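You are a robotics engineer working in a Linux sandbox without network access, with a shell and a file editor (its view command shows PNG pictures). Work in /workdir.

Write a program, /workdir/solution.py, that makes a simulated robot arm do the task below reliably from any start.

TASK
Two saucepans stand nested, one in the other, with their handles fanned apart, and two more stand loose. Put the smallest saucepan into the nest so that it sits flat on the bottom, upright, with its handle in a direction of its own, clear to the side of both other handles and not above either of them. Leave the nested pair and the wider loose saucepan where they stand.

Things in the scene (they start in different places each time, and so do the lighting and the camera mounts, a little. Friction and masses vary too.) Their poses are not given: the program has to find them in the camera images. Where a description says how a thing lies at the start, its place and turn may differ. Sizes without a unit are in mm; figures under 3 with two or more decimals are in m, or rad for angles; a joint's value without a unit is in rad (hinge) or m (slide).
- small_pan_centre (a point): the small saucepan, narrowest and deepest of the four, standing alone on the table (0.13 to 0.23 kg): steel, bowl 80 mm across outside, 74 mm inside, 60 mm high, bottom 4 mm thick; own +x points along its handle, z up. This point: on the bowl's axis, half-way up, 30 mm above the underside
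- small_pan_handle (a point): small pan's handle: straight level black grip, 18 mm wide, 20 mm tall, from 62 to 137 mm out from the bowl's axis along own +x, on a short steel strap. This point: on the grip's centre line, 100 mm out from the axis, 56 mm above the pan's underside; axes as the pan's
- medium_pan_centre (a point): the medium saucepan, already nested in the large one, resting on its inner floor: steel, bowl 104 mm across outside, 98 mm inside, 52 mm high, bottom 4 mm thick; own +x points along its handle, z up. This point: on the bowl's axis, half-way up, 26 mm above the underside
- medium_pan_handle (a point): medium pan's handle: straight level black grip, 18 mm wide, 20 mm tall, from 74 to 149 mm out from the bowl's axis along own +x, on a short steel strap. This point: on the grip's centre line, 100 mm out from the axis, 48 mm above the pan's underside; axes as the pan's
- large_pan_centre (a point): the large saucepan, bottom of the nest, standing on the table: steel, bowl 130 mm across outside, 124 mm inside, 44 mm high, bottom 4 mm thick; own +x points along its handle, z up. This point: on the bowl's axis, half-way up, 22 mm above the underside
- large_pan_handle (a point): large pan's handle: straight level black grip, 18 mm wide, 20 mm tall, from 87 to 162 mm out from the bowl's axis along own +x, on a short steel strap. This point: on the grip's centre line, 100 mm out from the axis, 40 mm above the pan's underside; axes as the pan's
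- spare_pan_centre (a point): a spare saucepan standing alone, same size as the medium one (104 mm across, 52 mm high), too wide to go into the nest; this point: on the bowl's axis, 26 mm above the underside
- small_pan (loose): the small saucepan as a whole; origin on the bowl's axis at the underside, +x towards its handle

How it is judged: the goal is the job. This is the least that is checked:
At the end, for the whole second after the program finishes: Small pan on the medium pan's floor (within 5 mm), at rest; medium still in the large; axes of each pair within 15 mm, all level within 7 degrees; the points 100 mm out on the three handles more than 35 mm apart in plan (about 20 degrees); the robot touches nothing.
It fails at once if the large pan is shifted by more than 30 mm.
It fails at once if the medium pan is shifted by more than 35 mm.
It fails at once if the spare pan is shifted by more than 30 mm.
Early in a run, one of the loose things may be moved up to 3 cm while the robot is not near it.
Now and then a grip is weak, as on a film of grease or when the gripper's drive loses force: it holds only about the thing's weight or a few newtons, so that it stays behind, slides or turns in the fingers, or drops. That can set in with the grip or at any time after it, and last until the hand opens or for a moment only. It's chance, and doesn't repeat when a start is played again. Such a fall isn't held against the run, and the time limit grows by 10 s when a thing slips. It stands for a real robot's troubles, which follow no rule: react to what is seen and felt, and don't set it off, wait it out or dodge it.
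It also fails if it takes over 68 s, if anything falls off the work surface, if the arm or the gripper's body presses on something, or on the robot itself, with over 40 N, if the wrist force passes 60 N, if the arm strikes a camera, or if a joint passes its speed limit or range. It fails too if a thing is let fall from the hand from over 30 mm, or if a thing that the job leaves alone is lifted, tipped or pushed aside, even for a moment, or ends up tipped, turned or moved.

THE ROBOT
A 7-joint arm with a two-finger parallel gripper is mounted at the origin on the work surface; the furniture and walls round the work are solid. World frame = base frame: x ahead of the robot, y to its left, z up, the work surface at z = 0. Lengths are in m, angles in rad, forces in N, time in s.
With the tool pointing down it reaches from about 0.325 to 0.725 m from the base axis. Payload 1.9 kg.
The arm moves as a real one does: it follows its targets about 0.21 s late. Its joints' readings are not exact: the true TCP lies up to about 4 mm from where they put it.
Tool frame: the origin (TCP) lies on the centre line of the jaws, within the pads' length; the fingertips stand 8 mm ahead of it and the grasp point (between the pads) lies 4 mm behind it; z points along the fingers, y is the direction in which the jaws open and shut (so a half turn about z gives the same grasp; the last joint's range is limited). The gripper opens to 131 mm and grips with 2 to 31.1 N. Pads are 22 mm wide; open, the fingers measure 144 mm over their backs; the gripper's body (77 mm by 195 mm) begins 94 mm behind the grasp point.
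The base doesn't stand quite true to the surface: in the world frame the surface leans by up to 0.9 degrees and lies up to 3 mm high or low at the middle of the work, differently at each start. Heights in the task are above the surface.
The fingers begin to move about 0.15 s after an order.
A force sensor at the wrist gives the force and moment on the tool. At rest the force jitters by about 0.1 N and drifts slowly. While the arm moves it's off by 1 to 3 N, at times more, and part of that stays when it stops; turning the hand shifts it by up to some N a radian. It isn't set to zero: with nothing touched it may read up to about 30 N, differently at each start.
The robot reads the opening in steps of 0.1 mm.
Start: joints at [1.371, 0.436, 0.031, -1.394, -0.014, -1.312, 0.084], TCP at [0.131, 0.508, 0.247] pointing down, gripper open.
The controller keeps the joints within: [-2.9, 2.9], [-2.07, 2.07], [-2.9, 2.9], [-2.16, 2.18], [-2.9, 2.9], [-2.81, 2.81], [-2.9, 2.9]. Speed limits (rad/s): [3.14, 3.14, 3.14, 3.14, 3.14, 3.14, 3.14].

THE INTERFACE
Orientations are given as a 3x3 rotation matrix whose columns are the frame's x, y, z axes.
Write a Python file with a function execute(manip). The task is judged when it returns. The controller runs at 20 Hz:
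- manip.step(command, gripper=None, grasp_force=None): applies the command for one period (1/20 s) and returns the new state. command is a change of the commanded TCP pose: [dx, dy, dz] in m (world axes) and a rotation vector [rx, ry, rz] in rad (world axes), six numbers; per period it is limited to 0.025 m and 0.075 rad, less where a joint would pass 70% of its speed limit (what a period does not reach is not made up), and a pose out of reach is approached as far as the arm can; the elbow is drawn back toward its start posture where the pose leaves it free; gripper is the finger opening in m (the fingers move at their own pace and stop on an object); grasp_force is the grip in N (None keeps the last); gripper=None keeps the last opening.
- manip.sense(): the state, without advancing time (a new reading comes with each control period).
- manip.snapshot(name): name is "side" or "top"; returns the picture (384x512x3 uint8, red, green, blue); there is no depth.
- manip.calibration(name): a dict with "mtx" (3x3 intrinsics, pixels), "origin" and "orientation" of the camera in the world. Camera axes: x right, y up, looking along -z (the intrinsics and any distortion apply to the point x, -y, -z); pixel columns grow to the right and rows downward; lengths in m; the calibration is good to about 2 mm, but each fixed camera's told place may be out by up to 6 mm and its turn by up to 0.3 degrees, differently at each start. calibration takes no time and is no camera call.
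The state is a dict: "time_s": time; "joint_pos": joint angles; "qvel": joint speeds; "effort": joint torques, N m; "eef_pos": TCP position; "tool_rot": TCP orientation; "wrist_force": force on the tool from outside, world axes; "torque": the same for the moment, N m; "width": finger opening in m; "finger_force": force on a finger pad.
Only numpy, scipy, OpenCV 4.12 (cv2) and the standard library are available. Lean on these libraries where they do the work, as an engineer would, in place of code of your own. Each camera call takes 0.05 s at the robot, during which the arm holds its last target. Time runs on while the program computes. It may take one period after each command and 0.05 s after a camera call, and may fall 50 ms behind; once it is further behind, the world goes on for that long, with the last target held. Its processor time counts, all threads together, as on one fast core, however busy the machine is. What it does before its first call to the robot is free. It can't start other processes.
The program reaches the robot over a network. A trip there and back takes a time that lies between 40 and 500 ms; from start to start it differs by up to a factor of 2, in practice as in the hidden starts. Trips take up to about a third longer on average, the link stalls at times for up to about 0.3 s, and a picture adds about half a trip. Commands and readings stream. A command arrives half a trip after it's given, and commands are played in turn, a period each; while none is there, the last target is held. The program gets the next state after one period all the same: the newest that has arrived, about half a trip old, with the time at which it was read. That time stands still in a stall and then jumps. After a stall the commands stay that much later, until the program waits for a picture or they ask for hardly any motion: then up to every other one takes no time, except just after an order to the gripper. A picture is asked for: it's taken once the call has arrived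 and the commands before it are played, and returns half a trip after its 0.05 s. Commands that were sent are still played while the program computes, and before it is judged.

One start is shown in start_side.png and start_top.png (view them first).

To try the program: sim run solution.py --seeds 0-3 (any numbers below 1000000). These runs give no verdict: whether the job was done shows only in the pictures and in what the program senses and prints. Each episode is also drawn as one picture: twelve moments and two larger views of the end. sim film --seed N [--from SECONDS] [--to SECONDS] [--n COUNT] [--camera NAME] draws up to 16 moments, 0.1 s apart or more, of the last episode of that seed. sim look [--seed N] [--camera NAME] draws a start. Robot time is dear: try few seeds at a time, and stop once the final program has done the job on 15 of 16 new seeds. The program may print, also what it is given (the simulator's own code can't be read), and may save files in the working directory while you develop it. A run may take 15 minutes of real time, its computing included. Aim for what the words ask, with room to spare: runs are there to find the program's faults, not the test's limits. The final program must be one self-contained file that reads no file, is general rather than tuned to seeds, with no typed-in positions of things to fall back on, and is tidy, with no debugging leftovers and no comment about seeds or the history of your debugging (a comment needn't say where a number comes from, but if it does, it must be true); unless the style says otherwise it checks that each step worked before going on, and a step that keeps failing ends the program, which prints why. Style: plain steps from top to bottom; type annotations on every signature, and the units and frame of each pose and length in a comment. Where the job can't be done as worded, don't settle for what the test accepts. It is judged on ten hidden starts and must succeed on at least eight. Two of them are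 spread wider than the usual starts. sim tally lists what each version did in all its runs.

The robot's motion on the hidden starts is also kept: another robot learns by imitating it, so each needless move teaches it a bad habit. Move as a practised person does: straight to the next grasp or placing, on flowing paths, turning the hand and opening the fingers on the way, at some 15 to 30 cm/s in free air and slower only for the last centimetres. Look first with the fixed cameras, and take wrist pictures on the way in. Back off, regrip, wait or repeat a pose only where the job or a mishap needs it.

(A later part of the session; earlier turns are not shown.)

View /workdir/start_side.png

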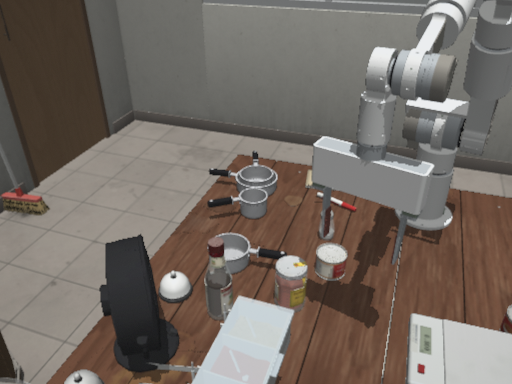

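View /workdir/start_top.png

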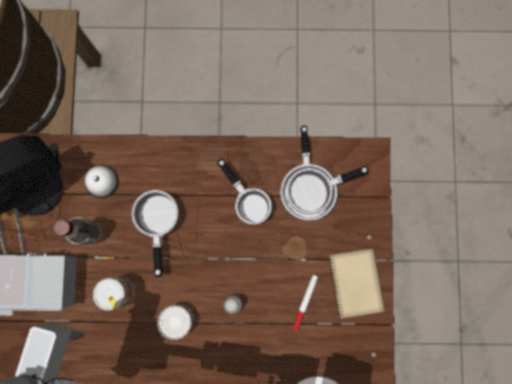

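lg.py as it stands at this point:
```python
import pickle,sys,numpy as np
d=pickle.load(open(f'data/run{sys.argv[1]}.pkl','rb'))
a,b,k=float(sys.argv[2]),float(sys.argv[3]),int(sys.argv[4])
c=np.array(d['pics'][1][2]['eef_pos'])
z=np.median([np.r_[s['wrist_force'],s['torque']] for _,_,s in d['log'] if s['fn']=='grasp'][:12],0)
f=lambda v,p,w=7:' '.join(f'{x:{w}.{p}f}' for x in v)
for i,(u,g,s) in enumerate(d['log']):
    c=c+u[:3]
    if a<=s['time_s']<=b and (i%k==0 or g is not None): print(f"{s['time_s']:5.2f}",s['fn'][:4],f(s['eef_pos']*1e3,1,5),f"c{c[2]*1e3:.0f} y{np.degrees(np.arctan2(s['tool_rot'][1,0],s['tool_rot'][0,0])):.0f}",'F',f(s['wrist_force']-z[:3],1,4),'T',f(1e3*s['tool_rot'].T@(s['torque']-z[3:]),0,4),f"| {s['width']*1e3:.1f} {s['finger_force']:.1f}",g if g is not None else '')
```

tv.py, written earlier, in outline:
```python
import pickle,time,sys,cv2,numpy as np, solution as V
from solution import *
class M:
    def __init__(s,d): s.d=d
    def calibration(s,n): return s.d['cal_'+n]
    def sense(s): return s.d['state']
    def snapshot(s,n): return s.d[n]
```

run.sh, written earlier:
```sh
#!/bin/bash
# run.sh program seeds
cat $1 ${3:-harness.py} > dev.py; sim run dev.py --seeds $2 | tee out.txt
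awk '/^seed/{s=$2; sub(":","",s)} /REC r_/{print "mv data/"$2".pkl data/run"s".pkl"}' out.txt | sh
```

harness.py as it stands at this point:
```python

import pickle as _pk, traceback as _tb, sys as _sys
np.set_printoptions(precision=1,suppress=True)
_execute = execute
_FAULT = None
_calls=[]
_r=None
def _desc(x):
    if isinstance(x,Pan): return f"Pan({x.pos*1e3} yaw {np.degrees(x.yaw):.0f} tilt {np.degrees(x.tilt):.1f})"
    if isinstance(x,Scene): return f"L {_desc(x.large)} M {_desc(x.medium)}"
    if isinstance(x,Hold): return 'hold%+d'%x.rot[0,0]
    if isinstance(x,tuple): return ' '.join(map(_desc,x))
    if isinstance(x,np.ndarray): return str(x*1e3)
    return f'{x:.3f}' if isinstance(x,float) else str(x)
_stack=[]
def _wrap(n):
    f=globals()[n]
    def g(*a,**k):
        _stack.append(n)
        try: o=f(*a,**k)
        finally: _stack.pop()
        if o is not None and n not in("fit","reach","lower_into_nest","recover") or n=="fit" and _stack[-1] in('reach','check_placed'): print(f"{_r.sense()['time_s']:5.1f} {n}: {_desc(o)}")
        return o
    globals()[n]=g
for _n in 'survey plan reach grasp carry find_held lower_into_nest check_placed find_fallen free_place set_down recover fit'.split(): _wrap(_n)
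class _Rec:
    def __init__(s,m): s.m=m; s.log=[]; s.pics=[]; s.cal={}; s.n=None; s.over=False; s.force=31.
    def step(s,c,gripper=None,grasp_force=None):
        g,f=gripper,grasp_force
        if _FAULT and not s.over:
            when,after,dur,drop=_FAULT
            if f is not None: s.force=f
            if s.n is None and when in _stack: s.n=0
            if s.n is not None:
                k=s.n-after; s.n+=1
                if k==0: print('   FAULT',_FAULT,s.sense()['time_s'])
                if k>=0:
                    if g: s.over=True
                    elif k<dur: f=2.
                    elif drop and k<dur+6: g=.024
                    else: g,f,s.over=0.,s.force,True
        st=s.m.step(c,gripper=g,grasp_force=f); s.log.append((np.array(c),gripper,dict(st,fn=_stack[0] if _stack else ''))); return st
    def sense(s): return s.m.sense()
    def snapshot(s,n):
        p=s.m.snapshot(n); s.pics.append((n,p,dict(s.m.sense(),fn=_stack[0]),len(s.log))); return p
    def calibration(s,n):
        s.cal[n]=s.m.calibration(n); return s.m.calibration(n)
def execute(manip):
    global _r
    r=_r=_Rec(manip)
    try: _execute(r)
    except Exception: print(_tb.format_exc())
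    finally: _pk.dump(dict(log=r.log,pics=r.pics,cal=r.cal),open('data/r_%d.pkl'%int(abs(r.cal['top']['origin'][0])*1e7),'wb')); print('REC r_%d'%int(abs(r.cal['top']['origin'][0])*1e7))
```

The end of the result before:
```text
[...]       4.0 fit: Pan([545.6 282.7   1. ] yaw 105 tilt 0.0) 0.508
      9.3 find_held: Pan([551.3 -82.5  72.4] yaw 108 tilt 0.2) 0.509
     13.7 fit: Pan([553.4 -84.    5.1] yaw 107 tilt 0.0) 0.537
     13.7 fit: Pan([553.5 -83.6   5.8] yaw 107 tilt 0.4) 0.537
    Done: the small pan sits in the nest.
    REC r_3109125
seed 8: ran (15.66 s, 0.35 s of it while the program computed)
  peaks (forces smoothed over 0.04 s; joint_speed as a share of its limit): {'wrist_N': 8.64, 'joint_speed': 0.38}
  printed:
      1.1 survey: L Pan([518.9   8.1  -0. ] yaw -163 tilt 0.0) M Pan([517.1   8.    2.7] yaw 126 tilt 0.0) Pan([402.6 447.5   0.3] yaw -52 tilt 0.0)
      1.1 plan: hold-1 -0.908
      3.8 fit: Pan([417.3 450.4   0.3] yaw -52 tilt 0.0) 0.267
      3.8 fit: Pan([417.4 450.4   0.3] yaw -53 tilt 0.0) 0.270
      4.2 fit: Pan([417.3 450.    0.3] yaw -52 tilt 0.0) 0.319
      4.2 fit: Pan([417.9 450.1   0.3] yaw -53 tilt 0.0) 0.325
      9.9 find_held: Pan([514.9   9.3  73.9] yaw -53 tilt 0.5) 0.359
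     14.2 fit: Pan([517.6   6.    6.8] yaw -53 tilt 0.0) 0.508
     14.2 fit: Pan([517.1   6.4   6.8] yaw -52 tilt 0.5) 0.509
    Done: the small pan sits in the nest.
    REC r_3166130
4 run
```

```bash
cd /workdir; cat > fault.sh <<'E'
#!/bin/bash
sed "s/^_FAULT = None/_FAULT = $2/" harness.py > h2.py; ./run.sh solution.py $1 h2.py | grep -v -E "REC|survey|^[0-9]+ run"
E
chmod +x fault.sh; ./fault.sh 6 "('grasp',0,999,False)"; ./fault.sh 9 "('carry',38,999,False)"; ./fault.sh 10 "('lower_into_nest',1,999,False)"; ./fault.sh 7 "('carry',35,8,True)"
```

```text
seed 6: ran (20.86 s, 0.23 s of it while the program computed)
  peaks (forces smoothed over 0.04 s; joint_speed as a share of its limit): {'wrist_N': 2.86, 'joint_speed': 0.38}
  printed:
      0.9 plan: hold-1 -1.326
      4.1 fit: Pan([522.1 373.2   0.4] yaw -34 tilt 0.0) 0.485
      4.1 fit: Pan([522.2 372.7   0.4] yaw -33 tilt 0.0) 0.488
       FAULT ('grasp', 0, 999, False) 4.075
    Mishap: the pan did not come up with the hand.
      6.7 plan: hold-1 -1.326
      7.2 fit: Pan([522.5 375.2   0.4] yaw -34 tilt 0.0) 0.491
      7.2 fit: Pan([522.5 374.9   0.4] yaw -33 tilt 0.0) 0.495
    Mishap: the pan did not come up with the hand.
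      9.7 plan: hold-1 -1.326
     10.3 fit: Pan([523.6 376.3   0.4] yaw -34 tilt 0.0) 0.487
     10.3 fit: Pan([523.6 376.    0.4] yaw -33 tilt 0.0) 0.492
    Mishap: the pan did not come up with the hand.
     12.9 plan: hold-1 -1.326
     13.5 fit: Pan([524.5 377.4   0.4] yaw -34 tilt 0.0) 0.485
     13.5 fit: Pan([524.6 377.    0.4] yaw -33 tilt 0.0) 0.489
    Mishap: the pan did not come up with the hand.
     16.1 plan: hold-1 -1.326
     16.7 fit: Pan([525.1 379.1   0.4] yaw -34 tilt 0.0) 0.474
     16.7 fit: Pan([525.1 378.6   0.4] yaw -32 tilt 0.0) 0.484
    Mishap: the pan did not come up with the hand.
    Stopped: 5 attempts have failed.
seed 6 drawn, picture: /workdir/pics/film_21_6.png
seed 9: stopped at 6.09 s: the force at the wrist passed 60 N (6.09 s, 0.23 s of it while the program computed)
  peaks (forces smoothed over 0.04 s; joint_speed as a share of its limit): {'wrist_N': 60.09, 'joint_speed': 0.54}
  printed:
      1.1 plan: hold-1 -0.768
      3.6 fit: Pan([313.8 322.2   1. ] yaw -28 tilt 0.0) 0.486
      3.6 fit: Pan([313.8 321.7   1. ] yaw -26 tilt 0.0) 0.496
seed 9 drawn, picture: /workdir/pics/film_22_9.png
seed 10: ran (13.76 s, 0.36 s of it while the program computed)
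  peaks (forces smoothed over 0.04 s; joint_speed as a share of its limit): {'wrist_N': 5.09, 'joint_speed': 0.3}
  printed:
      0.9 plan: hold+1 1.606
      3.8 fit: Pan([464.8 103.7   0.2] yaw 90 tilt 0.0) 0.438
      3.8 fit: Pan([464.9 103.8   0.2] yaw 81 tilt 0.0) 0.439
       FAULT ('lower_into_nest', 1, 999, False) 7.3
      8.5 find_held: Pan([551.1 -40.3  50. ] yaw 92 tilt 20.7) 0.253
     12.3 fit: Pan([554.  -72.4   5.2] yaw 92 tilt 0.0) 0.429
     12.3 fit: Pan([554.  -72.4   5.2] yaw 92 tilt 0.0) 0.429
    Done: the small pan sits in the nest.
seed 10 drawn, picture: /workdir/pics/film_23_10.png
seed 7: ran (16.05 s, 0.34 s of it while the program computed)
  peaks (forces smoothed over 0.04 s; joint_speed as a share of its limit): {'wrist_N': 14.9, 'joint_speed': 0.27}
  printed:
      1.3 plan: hold+1 1.326
      4.8 fit: Pan([544.5  63.9  -1.3] yaw 81 tilt 0.0) 0.549
      4.8 fit: Pan([544.6  63.6  -1.3] yaw 52 tilt 0.0) 0.517
       FAULT ('carry', 35, 8, True) 8.0917
      9.8 find_held: Pan([586.9 -70.3  45.8] yaw 76 tilt 30.2) 0.295
     14.5 fit: Pan([ 574.8 -107.8    5.5] yaw 85 tilt 0.0) 0.369
     14.5 fit: Pan([ 575.  -108.9    5.7] yaw 85 tilt 1.3) 0.372
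    Done: the small pan sits in the nest.
seed 7 drawn, picture: /workdir/pics/film_24_7.png
```

```bash
cd /workdir; python3 lg.py 9 4.3 6.1 1; echo; python3 lg.py 6 5.3 9.3 2
```

View /workdir/pics/film_22_9.png

```text
 4.33 gras 371.1 279.3  96.9 c53 y152 F -0.6  0.3  0.4 T  -11   13   -5 | 46.0 0.0 
 4.38 gras 374.3 280.6  96.0 c52 y152 F -0.0  0.3  0.5 T   -7  -13    1 | 46.0 0.0 
 4.41 gras 375.8 281.2  95.2 c52 y152 F -0.2  0.4  0.5 T    1  -18   12 | 46.0 0.0 
 4.45 gras 377.7 282.1  93.4 c52 y152 F  0.2  0.1  0.4 T   -9   -1   -6 | 46.0 0.0 
 4.50 gras 379.7 283.2  90.3 c52 y152 F -0.2  0.3  0.6 T  -16    3   13 | 46.0 0.0 0.0
 4.58 gras 382.0 284.3  82.6 c52 y152 F -0.4  0.2  0.4 T   22   -4   34 | 46.0 0.0 
 4.62 gras 382.9 285.0  78.1 c52 y152 F  0.2  0.2  0.2 T  -18  -19   12 | 46.0 0.0 
 4.67 gras 383.4 285.4  73.3 c52 y152 F  0.0  0.2  0.0 T  -17   -3   16 | 46.0 0.0 
 4.72 gras 383.2 285.5  67.6 c52 y152 F  0.7 -0.1 -0.0 T    5   -7   -1 | 46.0 0.0 
 4.79 gras 384.8 285.9  65.3 c52 y152 F -7.4 -2.3 27.5 T  400 1247 -168 | 45.9 13.6 
 4.84 gras 384.9 285.9  65.1 c52 y152 F -12.0 -4.7 42.6 T 1080 1877 -246 | 45.9 21.1 
 4.88 gras 385.0 285.9  65.0 c52 y152 F -14.5 -5.8 49.2 T 1325 2290 -292 | 45.9 24.3 
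 4.93 gras 385.0 285.9  65.0 c52 y152 F -16.4 -6.6 54.0 T 1557 2551 -321 | 45.8 26.8 
 4.97 gras 385.1 285.9  64.9 c52 y152 F -17.2 -7.3 56.3 T 1652 2693 -336 | 45.8 27.9 
 5.02 gras 386.0 286.7  64.9 c52 y152 F -14.9 -5.8 52.0 T 1157 2379 -340 | 44.3 26.0 
 5.07 gras 388.2 289.8  64.7 c52 y152 F -12.4 -2.0 52.1 T  404 2458 -330 | 37.2 26.0 
 5.13 gras 391.1 295.1  64.6 c52 y152 F -8.3  3.1 45.4 T -770 1932 -202 | 24.4 22.6 
 5.18 gras 393.2 295.7  64.7 c52 y152 F -4.5  2.3 42.3 T -776 1168 -130 | 21.8 33.1 
 5.21 gras 393.4 295.4  64.7 c52 y152 F -6.7  2.6 45.4 T -822 1720 -184 | 21.8 35.0 
 5.26 carr 393.4 295.4  64.7 c53 y152 F -5.6  1.8 43.7 T -709 1297 -170 | 21.7 33.8 
 5.33 carr 393.4 295.5  64.7 c52 y152 F -6.2  2.1 44.6 T -748 1474 -192 | 21.7 34.4 
 5.38 carr 393.4 295.5  64.7 c52 y152 F -6.0  1.9 44.8 T -709 1434 -162 | 21.7 34.4 0.046
 5.42 carr 393.4 295.5  64.7 c52 y152 F -6.0  2.0 44.9 T -725 1464 -165 | 21.7 34.4 
 5.47 carr 393.4 295.5  64.7 c52 y152 F -6.2  2.0 44.7 T -707 1466 -179 | 21.7 34.5 
 5.53 carr 393.4 295.5  64.7 c52 y152 F -6.2  1.9 45.0 T -704 1468 -187 | 21.7 34.5 
 5.58 carr 393.4 295.5  64.7 c52 y152 F -6.2  1.9 45.0 T -700 1469 -179 | 21.7 34.5 
 5.64 carr 393.4 295.5  64.7 c52 y152 F -6.1  2.1 44.8 T -691 1460 -169 | 21.7 34.5 
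 5.69 carr 393.4 295.5  64.7 c52 y152 F -6.2  1.9 44.3 T -687 1463 -183 | 21.7 34.3 
 5.73 carr 393.4 295.5  64.7 c52 y152 F -6.2  1.8 44.0 T -703 1425 -178 | 21.7 34.0 
 5.74 carr 393.4 295.5  64.7 c52 y152 F -6.0  2.0 43.8 T -704 1433 -174 | 21.7 34.0 
 5.79 carr 393.4 295.5  64.7 c52 y152 F -5.7  2.1 43.1 T -735 1425 -189 | 21.7 33.8 
 5.88 carr 392.9 295.2  64.6 c52 y152 F -7.0  1.3 44.4 T -434 1381  -16 | 24.2 22.3 
 5.92 carr 391.2 292.0  64.6 c53 y152 F -10.4 -3.0 48.4 T  353 1652  -65 | 31.9 23.9 

 5.39 gras 588.8 332.1  59.0 c51 y146 F -0.4 -0.0  0.6 T   76   75  -26 | 18.6 2.0 
 5.49 carr 588.8 332.1  58.9 c52 y146 F -0.2 -0.2  1.5 T  120   17  -24 | 18.6 2.0 
 5.61 carr 588.9 331.9  58.8 c51 y146 F -0.0 -0.3  1.8 T   48  -29  -12 | 18.5 2.0 
 5.65 carr 588.9 331.9  58.8 c51 y146 F  0.1 -0.3  1.7 T   55  -47  -23 | 18.5 2.0 0.046
 5.69 carr 589.0 331.9  58.7 c51 y146 F  0.0 -0.3  2.1 T   92  -44  -15 | 18.5 2.0 
 5.78 carr 589.0 331.8  58.7 c51 y146 F  0.2 -0.6  2.1 T   94  -56  -21 | 18.5 2.0 
 5.90 carr 589.0 331.9  58.7 c51 y146 F  0.1 -0.6  1.7 T  139  -63   -8 | 18.5 2.0 
 6.00 carr 588.9 332.2  58.8 c51 y146 F  0.2 -0.5  1.9 T  150  -50  -42 | 17.9 30.5 
 6.09 carr 588.7 332.6  58.5 c51 y146 F  0.2  0.1  0.6 T  -41   -5   -1 | 20.4 0.0 
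 6.19 carr 587.7 333.1  57.3 c52 y146 F -0.1  0.2 -0.3 T  -12    1   -6 | 37.7 0.0 
 6.31 carr 588.4 332.6  57.9 c60 y146 F  0.1  0.1 -0.0 T  -17   -6  -18 | 45.3 0.0 
 6.38 carr 588.5 332.4  57.9 c74 y146 F  0.2  0.2 -0.1 T  -10  -14   -4 | 45.8 0.0 
 6.50 carr 588.6 332.5  58.1 c88 y146 F -0.1  0.1 -0.2 T    2   11   -2 | 45.9 0.0 
 6.61 carr 588.6 332.4  58.3 c95 y146 F  0.2  0.1 -0.3 T   -6   -8    2 | 46.0 0.0 
 6.68 reac 588.0 332.1  59.5 c96 y146 F  0.2  0.1 -0.7 T    1   11    4 | 46.0 0.0 0.046
 7.27 gras 588.6 332.2 102.1 c94 y146 F  0.1  0.2  0.1 T  -11    2    6 | 46.0 0.0 
 7.33 gras 588.6 332.2 102.4 c85 y146 F  0.0  0.3  0.0 T    7  -16   -5 | 46.0 0.0 
 7.49 gras 588.6 332.2 103.0 c71 y146 F  0.2  0.0 -0.1 T    1   -6   -5 | 46.0 0.0 
 7.58 gras 588.8 332.2 103.1 c59 y146 F  0.2 -0.1 -0.0 T    5   -6   16 | 46.0 0.0 
 7.67 gras 589.0 332.8 103.0 c52 y146 F  0.2 -0.1  0.1 T    9   12  -22 | 46.0 0.0 
 7.76 gras 589.9 334.6 100.0 c51 y146 F  0.6 -0.1  0.5 T  -15  -19    0 | 46.0 0.0 
 7.85 gras 589.4 334.9  91.1 c51 y146 F  0.1  0.2  0.5 T  -17  -18    1 | 46.0 0.0 0.0
 7.99 gras 589.1 334.5  77.4 c51 y146 F  0.0  0.1 -0.1 T   -1    7   -0 | 46.0 0.0 
 8.08 gras 589.0 334.4  69.0 c51 y146 F  0.1 -0.4 -0.3 T  -13   -2   16 | 46.0 0.0 
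 8.19 gras 588.6 334.2  62.0 c51 y146 F -0.0  0.0 -0.0 T   -8  -25    7 | 46.0 0.0 
 8.28 gras 589.0 334.3  60.3 c51 y146 F  0.2  0.3 -0.1 T   -5  -14  -28 | 46.0 0.0 
 8.34 gras 589.3 334.3  59.7 c51 y146 F -0.1  0.2  0.1 T   -0   -8  -22 | 44.5 0.0 
 8.48 gras 589.2 334.2  59.0 c51 y146 F -0.2 -0.2  0.6 T   81  -25  -11 | 19.3 0.2 
 8.58 gras 589.3 334.2  59.0 c51 y146 F  0.0  0.1  1.2 T   87   47  -17 | 18.0 30.3 
 8.61 carr 589.3 334.3  59.0 c52 y146 F  0.1  0.2  1.1 T  101   59  -16 | 18.0 30.3 
 8.74 carr 589.3 334.2  58.9 c51 y146 F -0.0  0.1  1.7 T   94   51  -16 | 18.0 30.3 0.046
 8.86 carr 589.4 334.1  58.9 c51 y146 F -0.0 -0.1  2.2 T  100   48  -17 | 18.0 30.3 
 8.97 carr 589.4 334.1  58.8 c51 y146 F  0.3 -0.1  2.5 T   92   22    1 | 18.0 30.3 
 9.03 carr 589.4 334.1  58.9 c51 y146 F  0.4 -0.1  2.5 T   84   14  -22 | 18.0 30.3 
 9.18 carr 589.4 334.1  58.8 c51 y146 F  0.3 -0.5  2.4 T   90  -43  -33 | 18.2 7.0 
 9.28 carr 588.2 334.8  57.2 c52 y146 F  0.0  0.0 -0.4 T  -30    5   15 | 34.5 0.0
```

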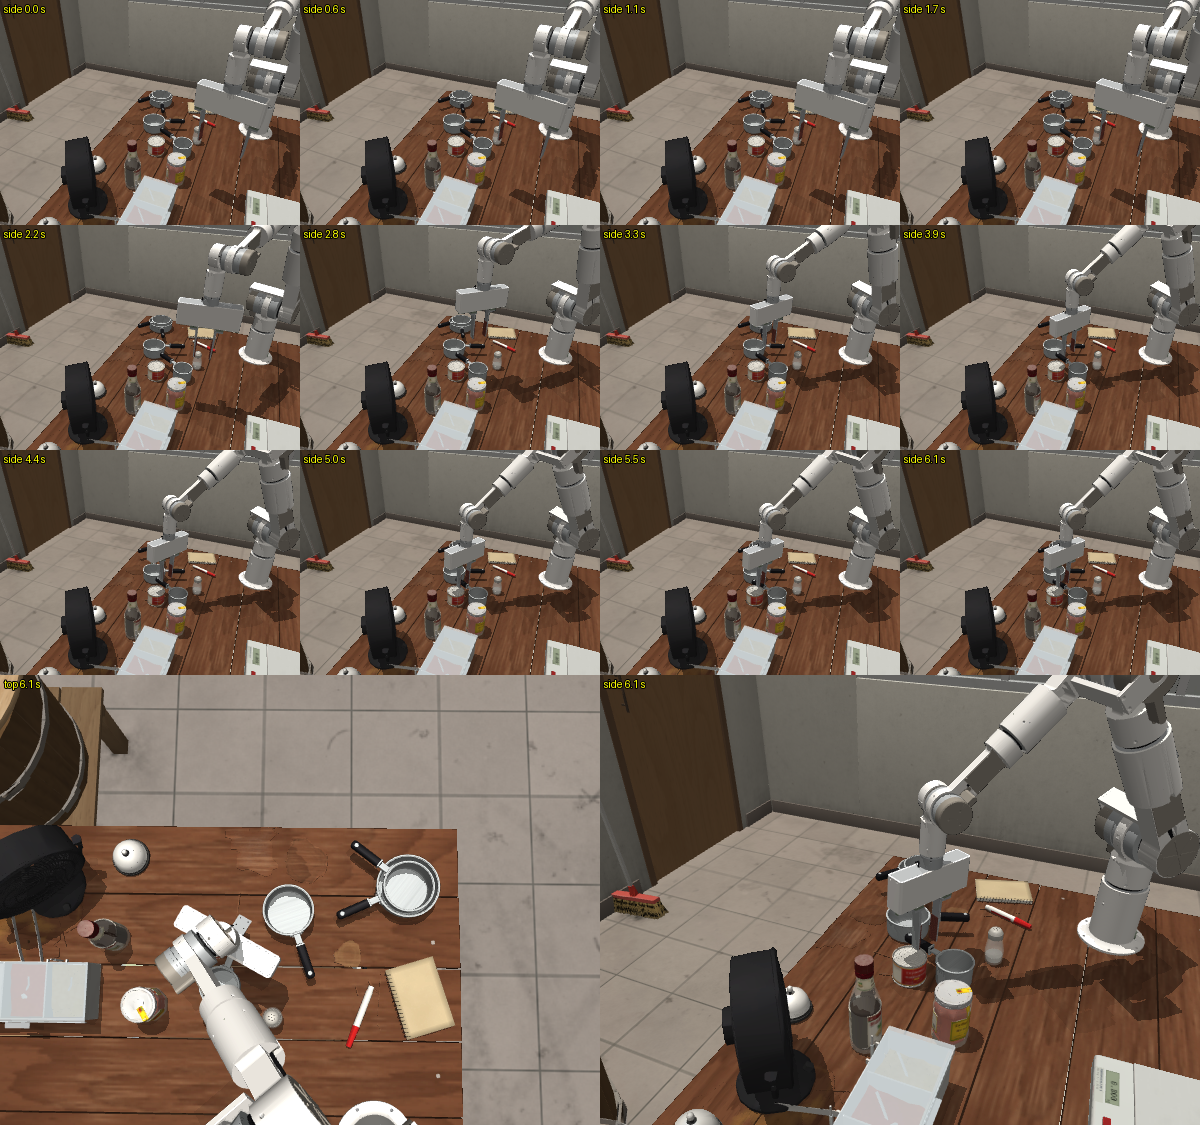

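```bash
cd /workdir; cat > off.py <<'E'
from tv import *
np.set_printoptions(precision=1)
for s in sys.argv[1:]:
    d=pickle.load(open(f'data/run{s}.pkl','rb'))
    C=np.array(d['pics'][1][2]['eef_pos'])+np.cumsum([u[:3] for u,_,_ in d['log']],0)
    R=[np.array(d['pics'][1][2]['tool_rot'])]
    for u,_,_ in d['log']: R.append(Rotation.from_rotvec(u[3:]).as_matrix()@R[-1])
    ev=[(i-1,st) for n,_,st,i in d['pics'][2:7]]+[(i,l[2]) for i,l in enumerate(d['log']) if l[2]['fn']=='grasp' and l[2]['width']<.04][:1]
    for i,st in sorted(ev,key=lambda e:e[1]['time_s']): print(s,'%.1f'%st['time_s'],st['fn'][:5],'r %.3f'%plan_length(C[i]),(st['eef_pos']-C[i])*1e3,np.degrees(Rotation.from_matrix(st['tool_rot']@R[i+1].T).as_rotvec()),'v %.3f'%np.abs(st['qvel']).max(),st['joint_pos'].round(2).tolist())
E
python3 off.py 6 3 5 9 7 8; python3 lg.py 6 2.5 5.4 2
```

```text
6 4.1 reach r 0.673 [1.1 1.3 9. ] [ 0.4  1.  -0.2] v 0.103 [0.46, 0.88, 0.22, -1.01, -0.16, -1.28, -1.9]
6 5.3 grasp r 0.673 [2.1 2.6 8. ] [ 0.6  0.7 -0.1] v 0.020 [0.47, 0.93, 0.19, -1.05, -0.15, -1.18, -1.9]
6 7.2 reach r 0.673 [2.1 2.4 5.2] [ 0.6  0.7 -0.1] v 0.040 [0.48, 0.89, 0.18, -1.0, -0.13, -1.26, -1.91]
6 10.3 reach r 0.674 [1.9 2.8 5.2] [ 0.6  0.7 -0. ] v 0.037 [0.49, 0.89, 0.17, -0.99, -0.12, -1.27, -1.92]
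6 13.5 reach r 0.676 [2.  2.7 5. ] [ 0.6  0.7 -0. ] v 0.047 [0.49, 0.9, 0.16, -0.98, -0.12, -1.27, -1.92]
6 16.7 reach r 0.677 [2.  2.7 5.1] [ 0.6  0.7 -0.1] v 0.047 [0.49, 0.9, 0.16, -0.98, -0.12, -1.28, -1.92]
3 3.3 reach r 0.659 [ 0.8 -0.7  3.4] [-0.2  0.2 -0. ] v 0.100 [0.87, 0.91, -0.1, -1.02, 0.09, -1.23, 1.09]
3 3.7 reach r 0.659 [ 1.1 -0.1  0.5] [-0.1  0.  -0. ] v 0.005 [0.87, 0.91, -0.1, -1.02, 0.08, -1.21, 1.09]
3 5.0 grasp r 0.672 [ 1.  -0.2  0.7] [-0.1  0.  -0. ] v 0.067 [0.81, 0.97, -0.04, -1.02, 0.03, -1.16, 1.15]
3 8.9 lower r 0.477 [2.1 0.8 3. ] [-0.1 -0.3 -0. ] v 0.036 [-0.16, 0.45, 0.02, -1.74, -0.01, -0.95, -0.97]
3 9.2 lower r 0.477 [ 1.3 -0.1  0.5] [-0.1 -0.1  0. ] v 0.004 [-0.16, 0.46, 0.01, -1.74, -0.01, -0.95, -0.98]
3 13.6 check r 0.478 [ 1.5 -0.3 -3. ] [-0.1 -0.2 -0. ] v 0.082 [-0.1, 0.51, -0.03, -1.76, 0.02, -0.87, -0.98]
5 4.0 reach r 0.644 [ 0.9 -0.4  3.7] [-0.  -0.  -0.1] v 0.091 [0.6, 0.82, 0.1, -1.16, -0.08, -1.17, -1.03]
5 5.2 grasp r 0.644 [ 1.5 -0.3  1.2] [ 0.  -0.2 -0. ] v 0.012 [0.6, 0.87, 0.09, -1.2, -0.08, -1.07, -1.02]
5 8.8 lower r 0.529 [1.4 0.7 1.6] [ 0.1 -0.2  0. ] v 0.026 [0.05, 0.56, 0.01, -1.56, -0.01, -1.01, -1.82]
5 9.3 lower r 0.529 [ 1.3 -0.2  0.3] [ 0.1 -0.1 -0. ] v 0.004 [0.05, 0.56, 0.01, -1.57, -0.01, -1.01, -1.83]
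5 13.2 check r 0.530 [ 1.7 -0.4 -2.9] [ 0.  -0.2 -0.1] v 0.080 [0.05, 0.6, 0.0, -1.59, -0.0, -0.95, -1.83]
5 13.7 check r 0.530 [ 1.2 -0.1  0. ] [ 0.1 -0.1 -0. ] v 0.004 [0.05, 0.6, 0.0, -1.58, -0.0, -0.96, -1.83]
9 3.6 reach r 0.458 [2.  0.1 5.7] [ 0.2 -0.1 -0.1] v 0.114 [0.73, 0.46, 0.0, -1.82, 0.0, -0.86, -1.92]
9 5.1 grasp r 0.477 [ 5.6  4.2 12.7] [ 0.8 -0.7  0.5] v 0.185 [0.72, 0.56, -0.0, -1.79, 0.01, -0.77, -1.95]
7 4.8 reach r 0.590 [ 1.3 -0.4  3.1] [-0.  -0.1 -0.1] v 0.061 [0.33, 0.73, -0.03, -1.35, 0.02, -1.06, -1.11]
7 6.2 grasp r 0.574 [ 1.4 -0.3  1.1] [-0.  -0.2 -0. ] v 0.024 [0.32, 0.76, -0.02, -1.46, 0.01, -0.93, -1.11]
7 9.2 lower r 0.591 [1.9 1.  1.2] [ 0.  -0.3  0.1] v 0.015 [0.02, 0.69, 0.01, -1.33, -0.01, -1.12, -1.29]
7 9.8 lower r 0.591 [ 1.2 -0.3  0.2] [-0.  -0.1 -0. ] v 0.001 [0.02, 0.69, 0.02, -1.33, -0.01, -1.12, -1.29]
7 13.9 check r 0.583 [ 1.2 -0.3 -1.5] [-0.  -0.1 -0. ] v 0.035 [0.01, 0.7, 0.04, -1.4, -0.03, -1.03, -1.27]
7 14.5 check r 0.583 [ 1.1 -0.3  0.1] [-0.  -0.1 -0. ] v 0.004 [0.01, 0.7, 0.04, -1.4, -0.03, -1.04, -1.27]
8 3.8 reach r 0.594 [ 1.6 -0.4  3.7] [ 0.1 -0.1 -0.1] v 0.077 [0.7, 0.7, 0.11, -1.38, -0.08, -1.06, -1.41]
8 4.2 reach r 0.594 [ 1.5 -0.2  0.5] [ 0.1 -0.1 -0. ] v 0.006 [0.7, 0.71, 0.11, -1.38, -0.08, -1.05, -1.41]
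8 5.5 grasp r 0.607 [ 1.6 -0.3  1.1] [ 0.1 -0.1 -0. ] v 0.013 [0.7, 0.79, 0.1, -1.36, -0.09, -0.99, -1.42]
8 9.4 lower r 0.568 [1.5 0.8 1.3] [ 0.1 -0.1 -0. ] v 0.017 [-0.04, 0.64, 0.01, -1.42, -0.01, -1.08, -2.25]
8 9.9 lower r 0.568 [ 1.3 -0.2  0.2] [ 0.1 -0.1 -0. ] v 0.004 [-0.04, 0.64, 0.02, -1.42, -0.01, -1.08, -2.26]
8 13.7 check r 0.569 [ 1.8 -0.4 -2.6] [ 0.1 -0.2 -0.1] v 0.071 [-0.05, 0.67, 0.03, -1.44, -0.02, -1.03, -2.25]
 2.62 reac 353.0 422.5 235.0 c225 y110 F  0.4  0.5  0.5 T   -6  -12   71 | 46.0 0.0 
 2.71 reac 374.5 414.2 233.9 c223 y113 F  0.3  0.5 -1.0 T    9  -23   60 | 46.0 0.0 
 2.82 reac 402.4 403.5 232.6 c220 y117 F -0.1 -0.4  0.8 T    7   -4   49 | 46.0 0.0 
 2.92 reac 430.4 392.8 231.2 c210 y122 F -0.2 -0.1 -1.2 T  -10    2   41 | 46.0 0.0 
 3.02 reac 454.0 383.7 230.0 c196 y125 F -0.3  0.2 -0.3 T   -3   12    7 | 46.0 0.0 
 3.09 reac 473.4 376.3 228.9 c177 y128 F  0.8  1.1  0.3 T  -12   -8   34 | 46.0 0.0 
 3.20 reac 500.3 366.0 227.0 c152 y133 F  0.6  1.1  1.1 T   -4    1   21 | 46.0 0.0 
 3.31 reac 526.3 355.8 221.8 c128 y136 F  0.3  0.4  0.2 T  -25  -15    6 | 46.0 0.0 
 3.41 reac 546.7 347.3 212.3 c111 y139 F  0.1  0.8  0.8 T  -10  -29   10 | 46.0 0.0 
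 3.52 reac 565.0 339.5 195.5 c100 y142 F  1.0 -0.5 -0.7 T  -16   -6   11 | 46.0 0.0 
 3.60 reac 574.1 335.7 180.7 c96 y144 F  0.5 -0.2  0.5 T  -15  -52  -18 | 46.0 0.0 
 4.20 gras 588.7 331.3 104.4 c93 y146 F  0.4  0.2 -0.0 T  -10   -5    9 | 46.0 0.0 
 4.29 gras 588.7 331.4 103.9 c84 y146 F  0.1 -0.0  0.0 T   -0   -9    9 | 46.0 0.0 
 4.40 gras 588.8 331.5 103.9 c70 y146 F  0.1  0.2  0.1 T  -16    1   -5 | 46.0 0.0 
 4.48 gras 588.8 331.5 103.7 c58 y146 F -0.0 -0.1 -0.2 T    6    4    0 | 46.0 0.0 
 4.56 gras 589.0 331.7 103.2 c52 y146 F  0.0 -0.1  0.3 T   10   -1   12 | 46.0 0.0 
 4.69 gras 589.2 332.2  97.1 c51 y146 F -0.1  0.0  0.7 T   -3    7  -10 | 46.0 0.0 
 4.81 gras 588.8 332.4  84.9 c51 y146 F  0.5  0.2  0.1 T  -24    4  -12 | 46.0 0.0 0.0
 4.88 gras 588.4 332.2  76.7 c51 y146 F  0.4  0.2 -0.3 T   -2   -4   -9 | 46.0 0.0 
 4.99 gras 588.1 332.1  65.6 c51 y146 F  0.2 -0.0 -0.5 T   -5   15   26 | 46.0 0.0 
 5.08 gras 588.2 332.1  61.6 c51 y146 F  0.2 -0.1 -0.3 T   -2   12   10 | 46.0 0.0 
 5.18 gras 588.8 332.3  59.9 c51 y146 F -0.1 -0.1 -0.2 T   -9   -6   10 | 46.0 0.0 
 5.28 gras 588.9 332.4  59.3 c51 y146 F -0.1 -0.0  0.1 T   -6    1    2 | 32.8 0.0 
 5.39 gras 588.8 332.1  59.0 c51 y146 F -0.4 -0.0  0.6 T   76   75  -26 | 18.6 2.0
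```

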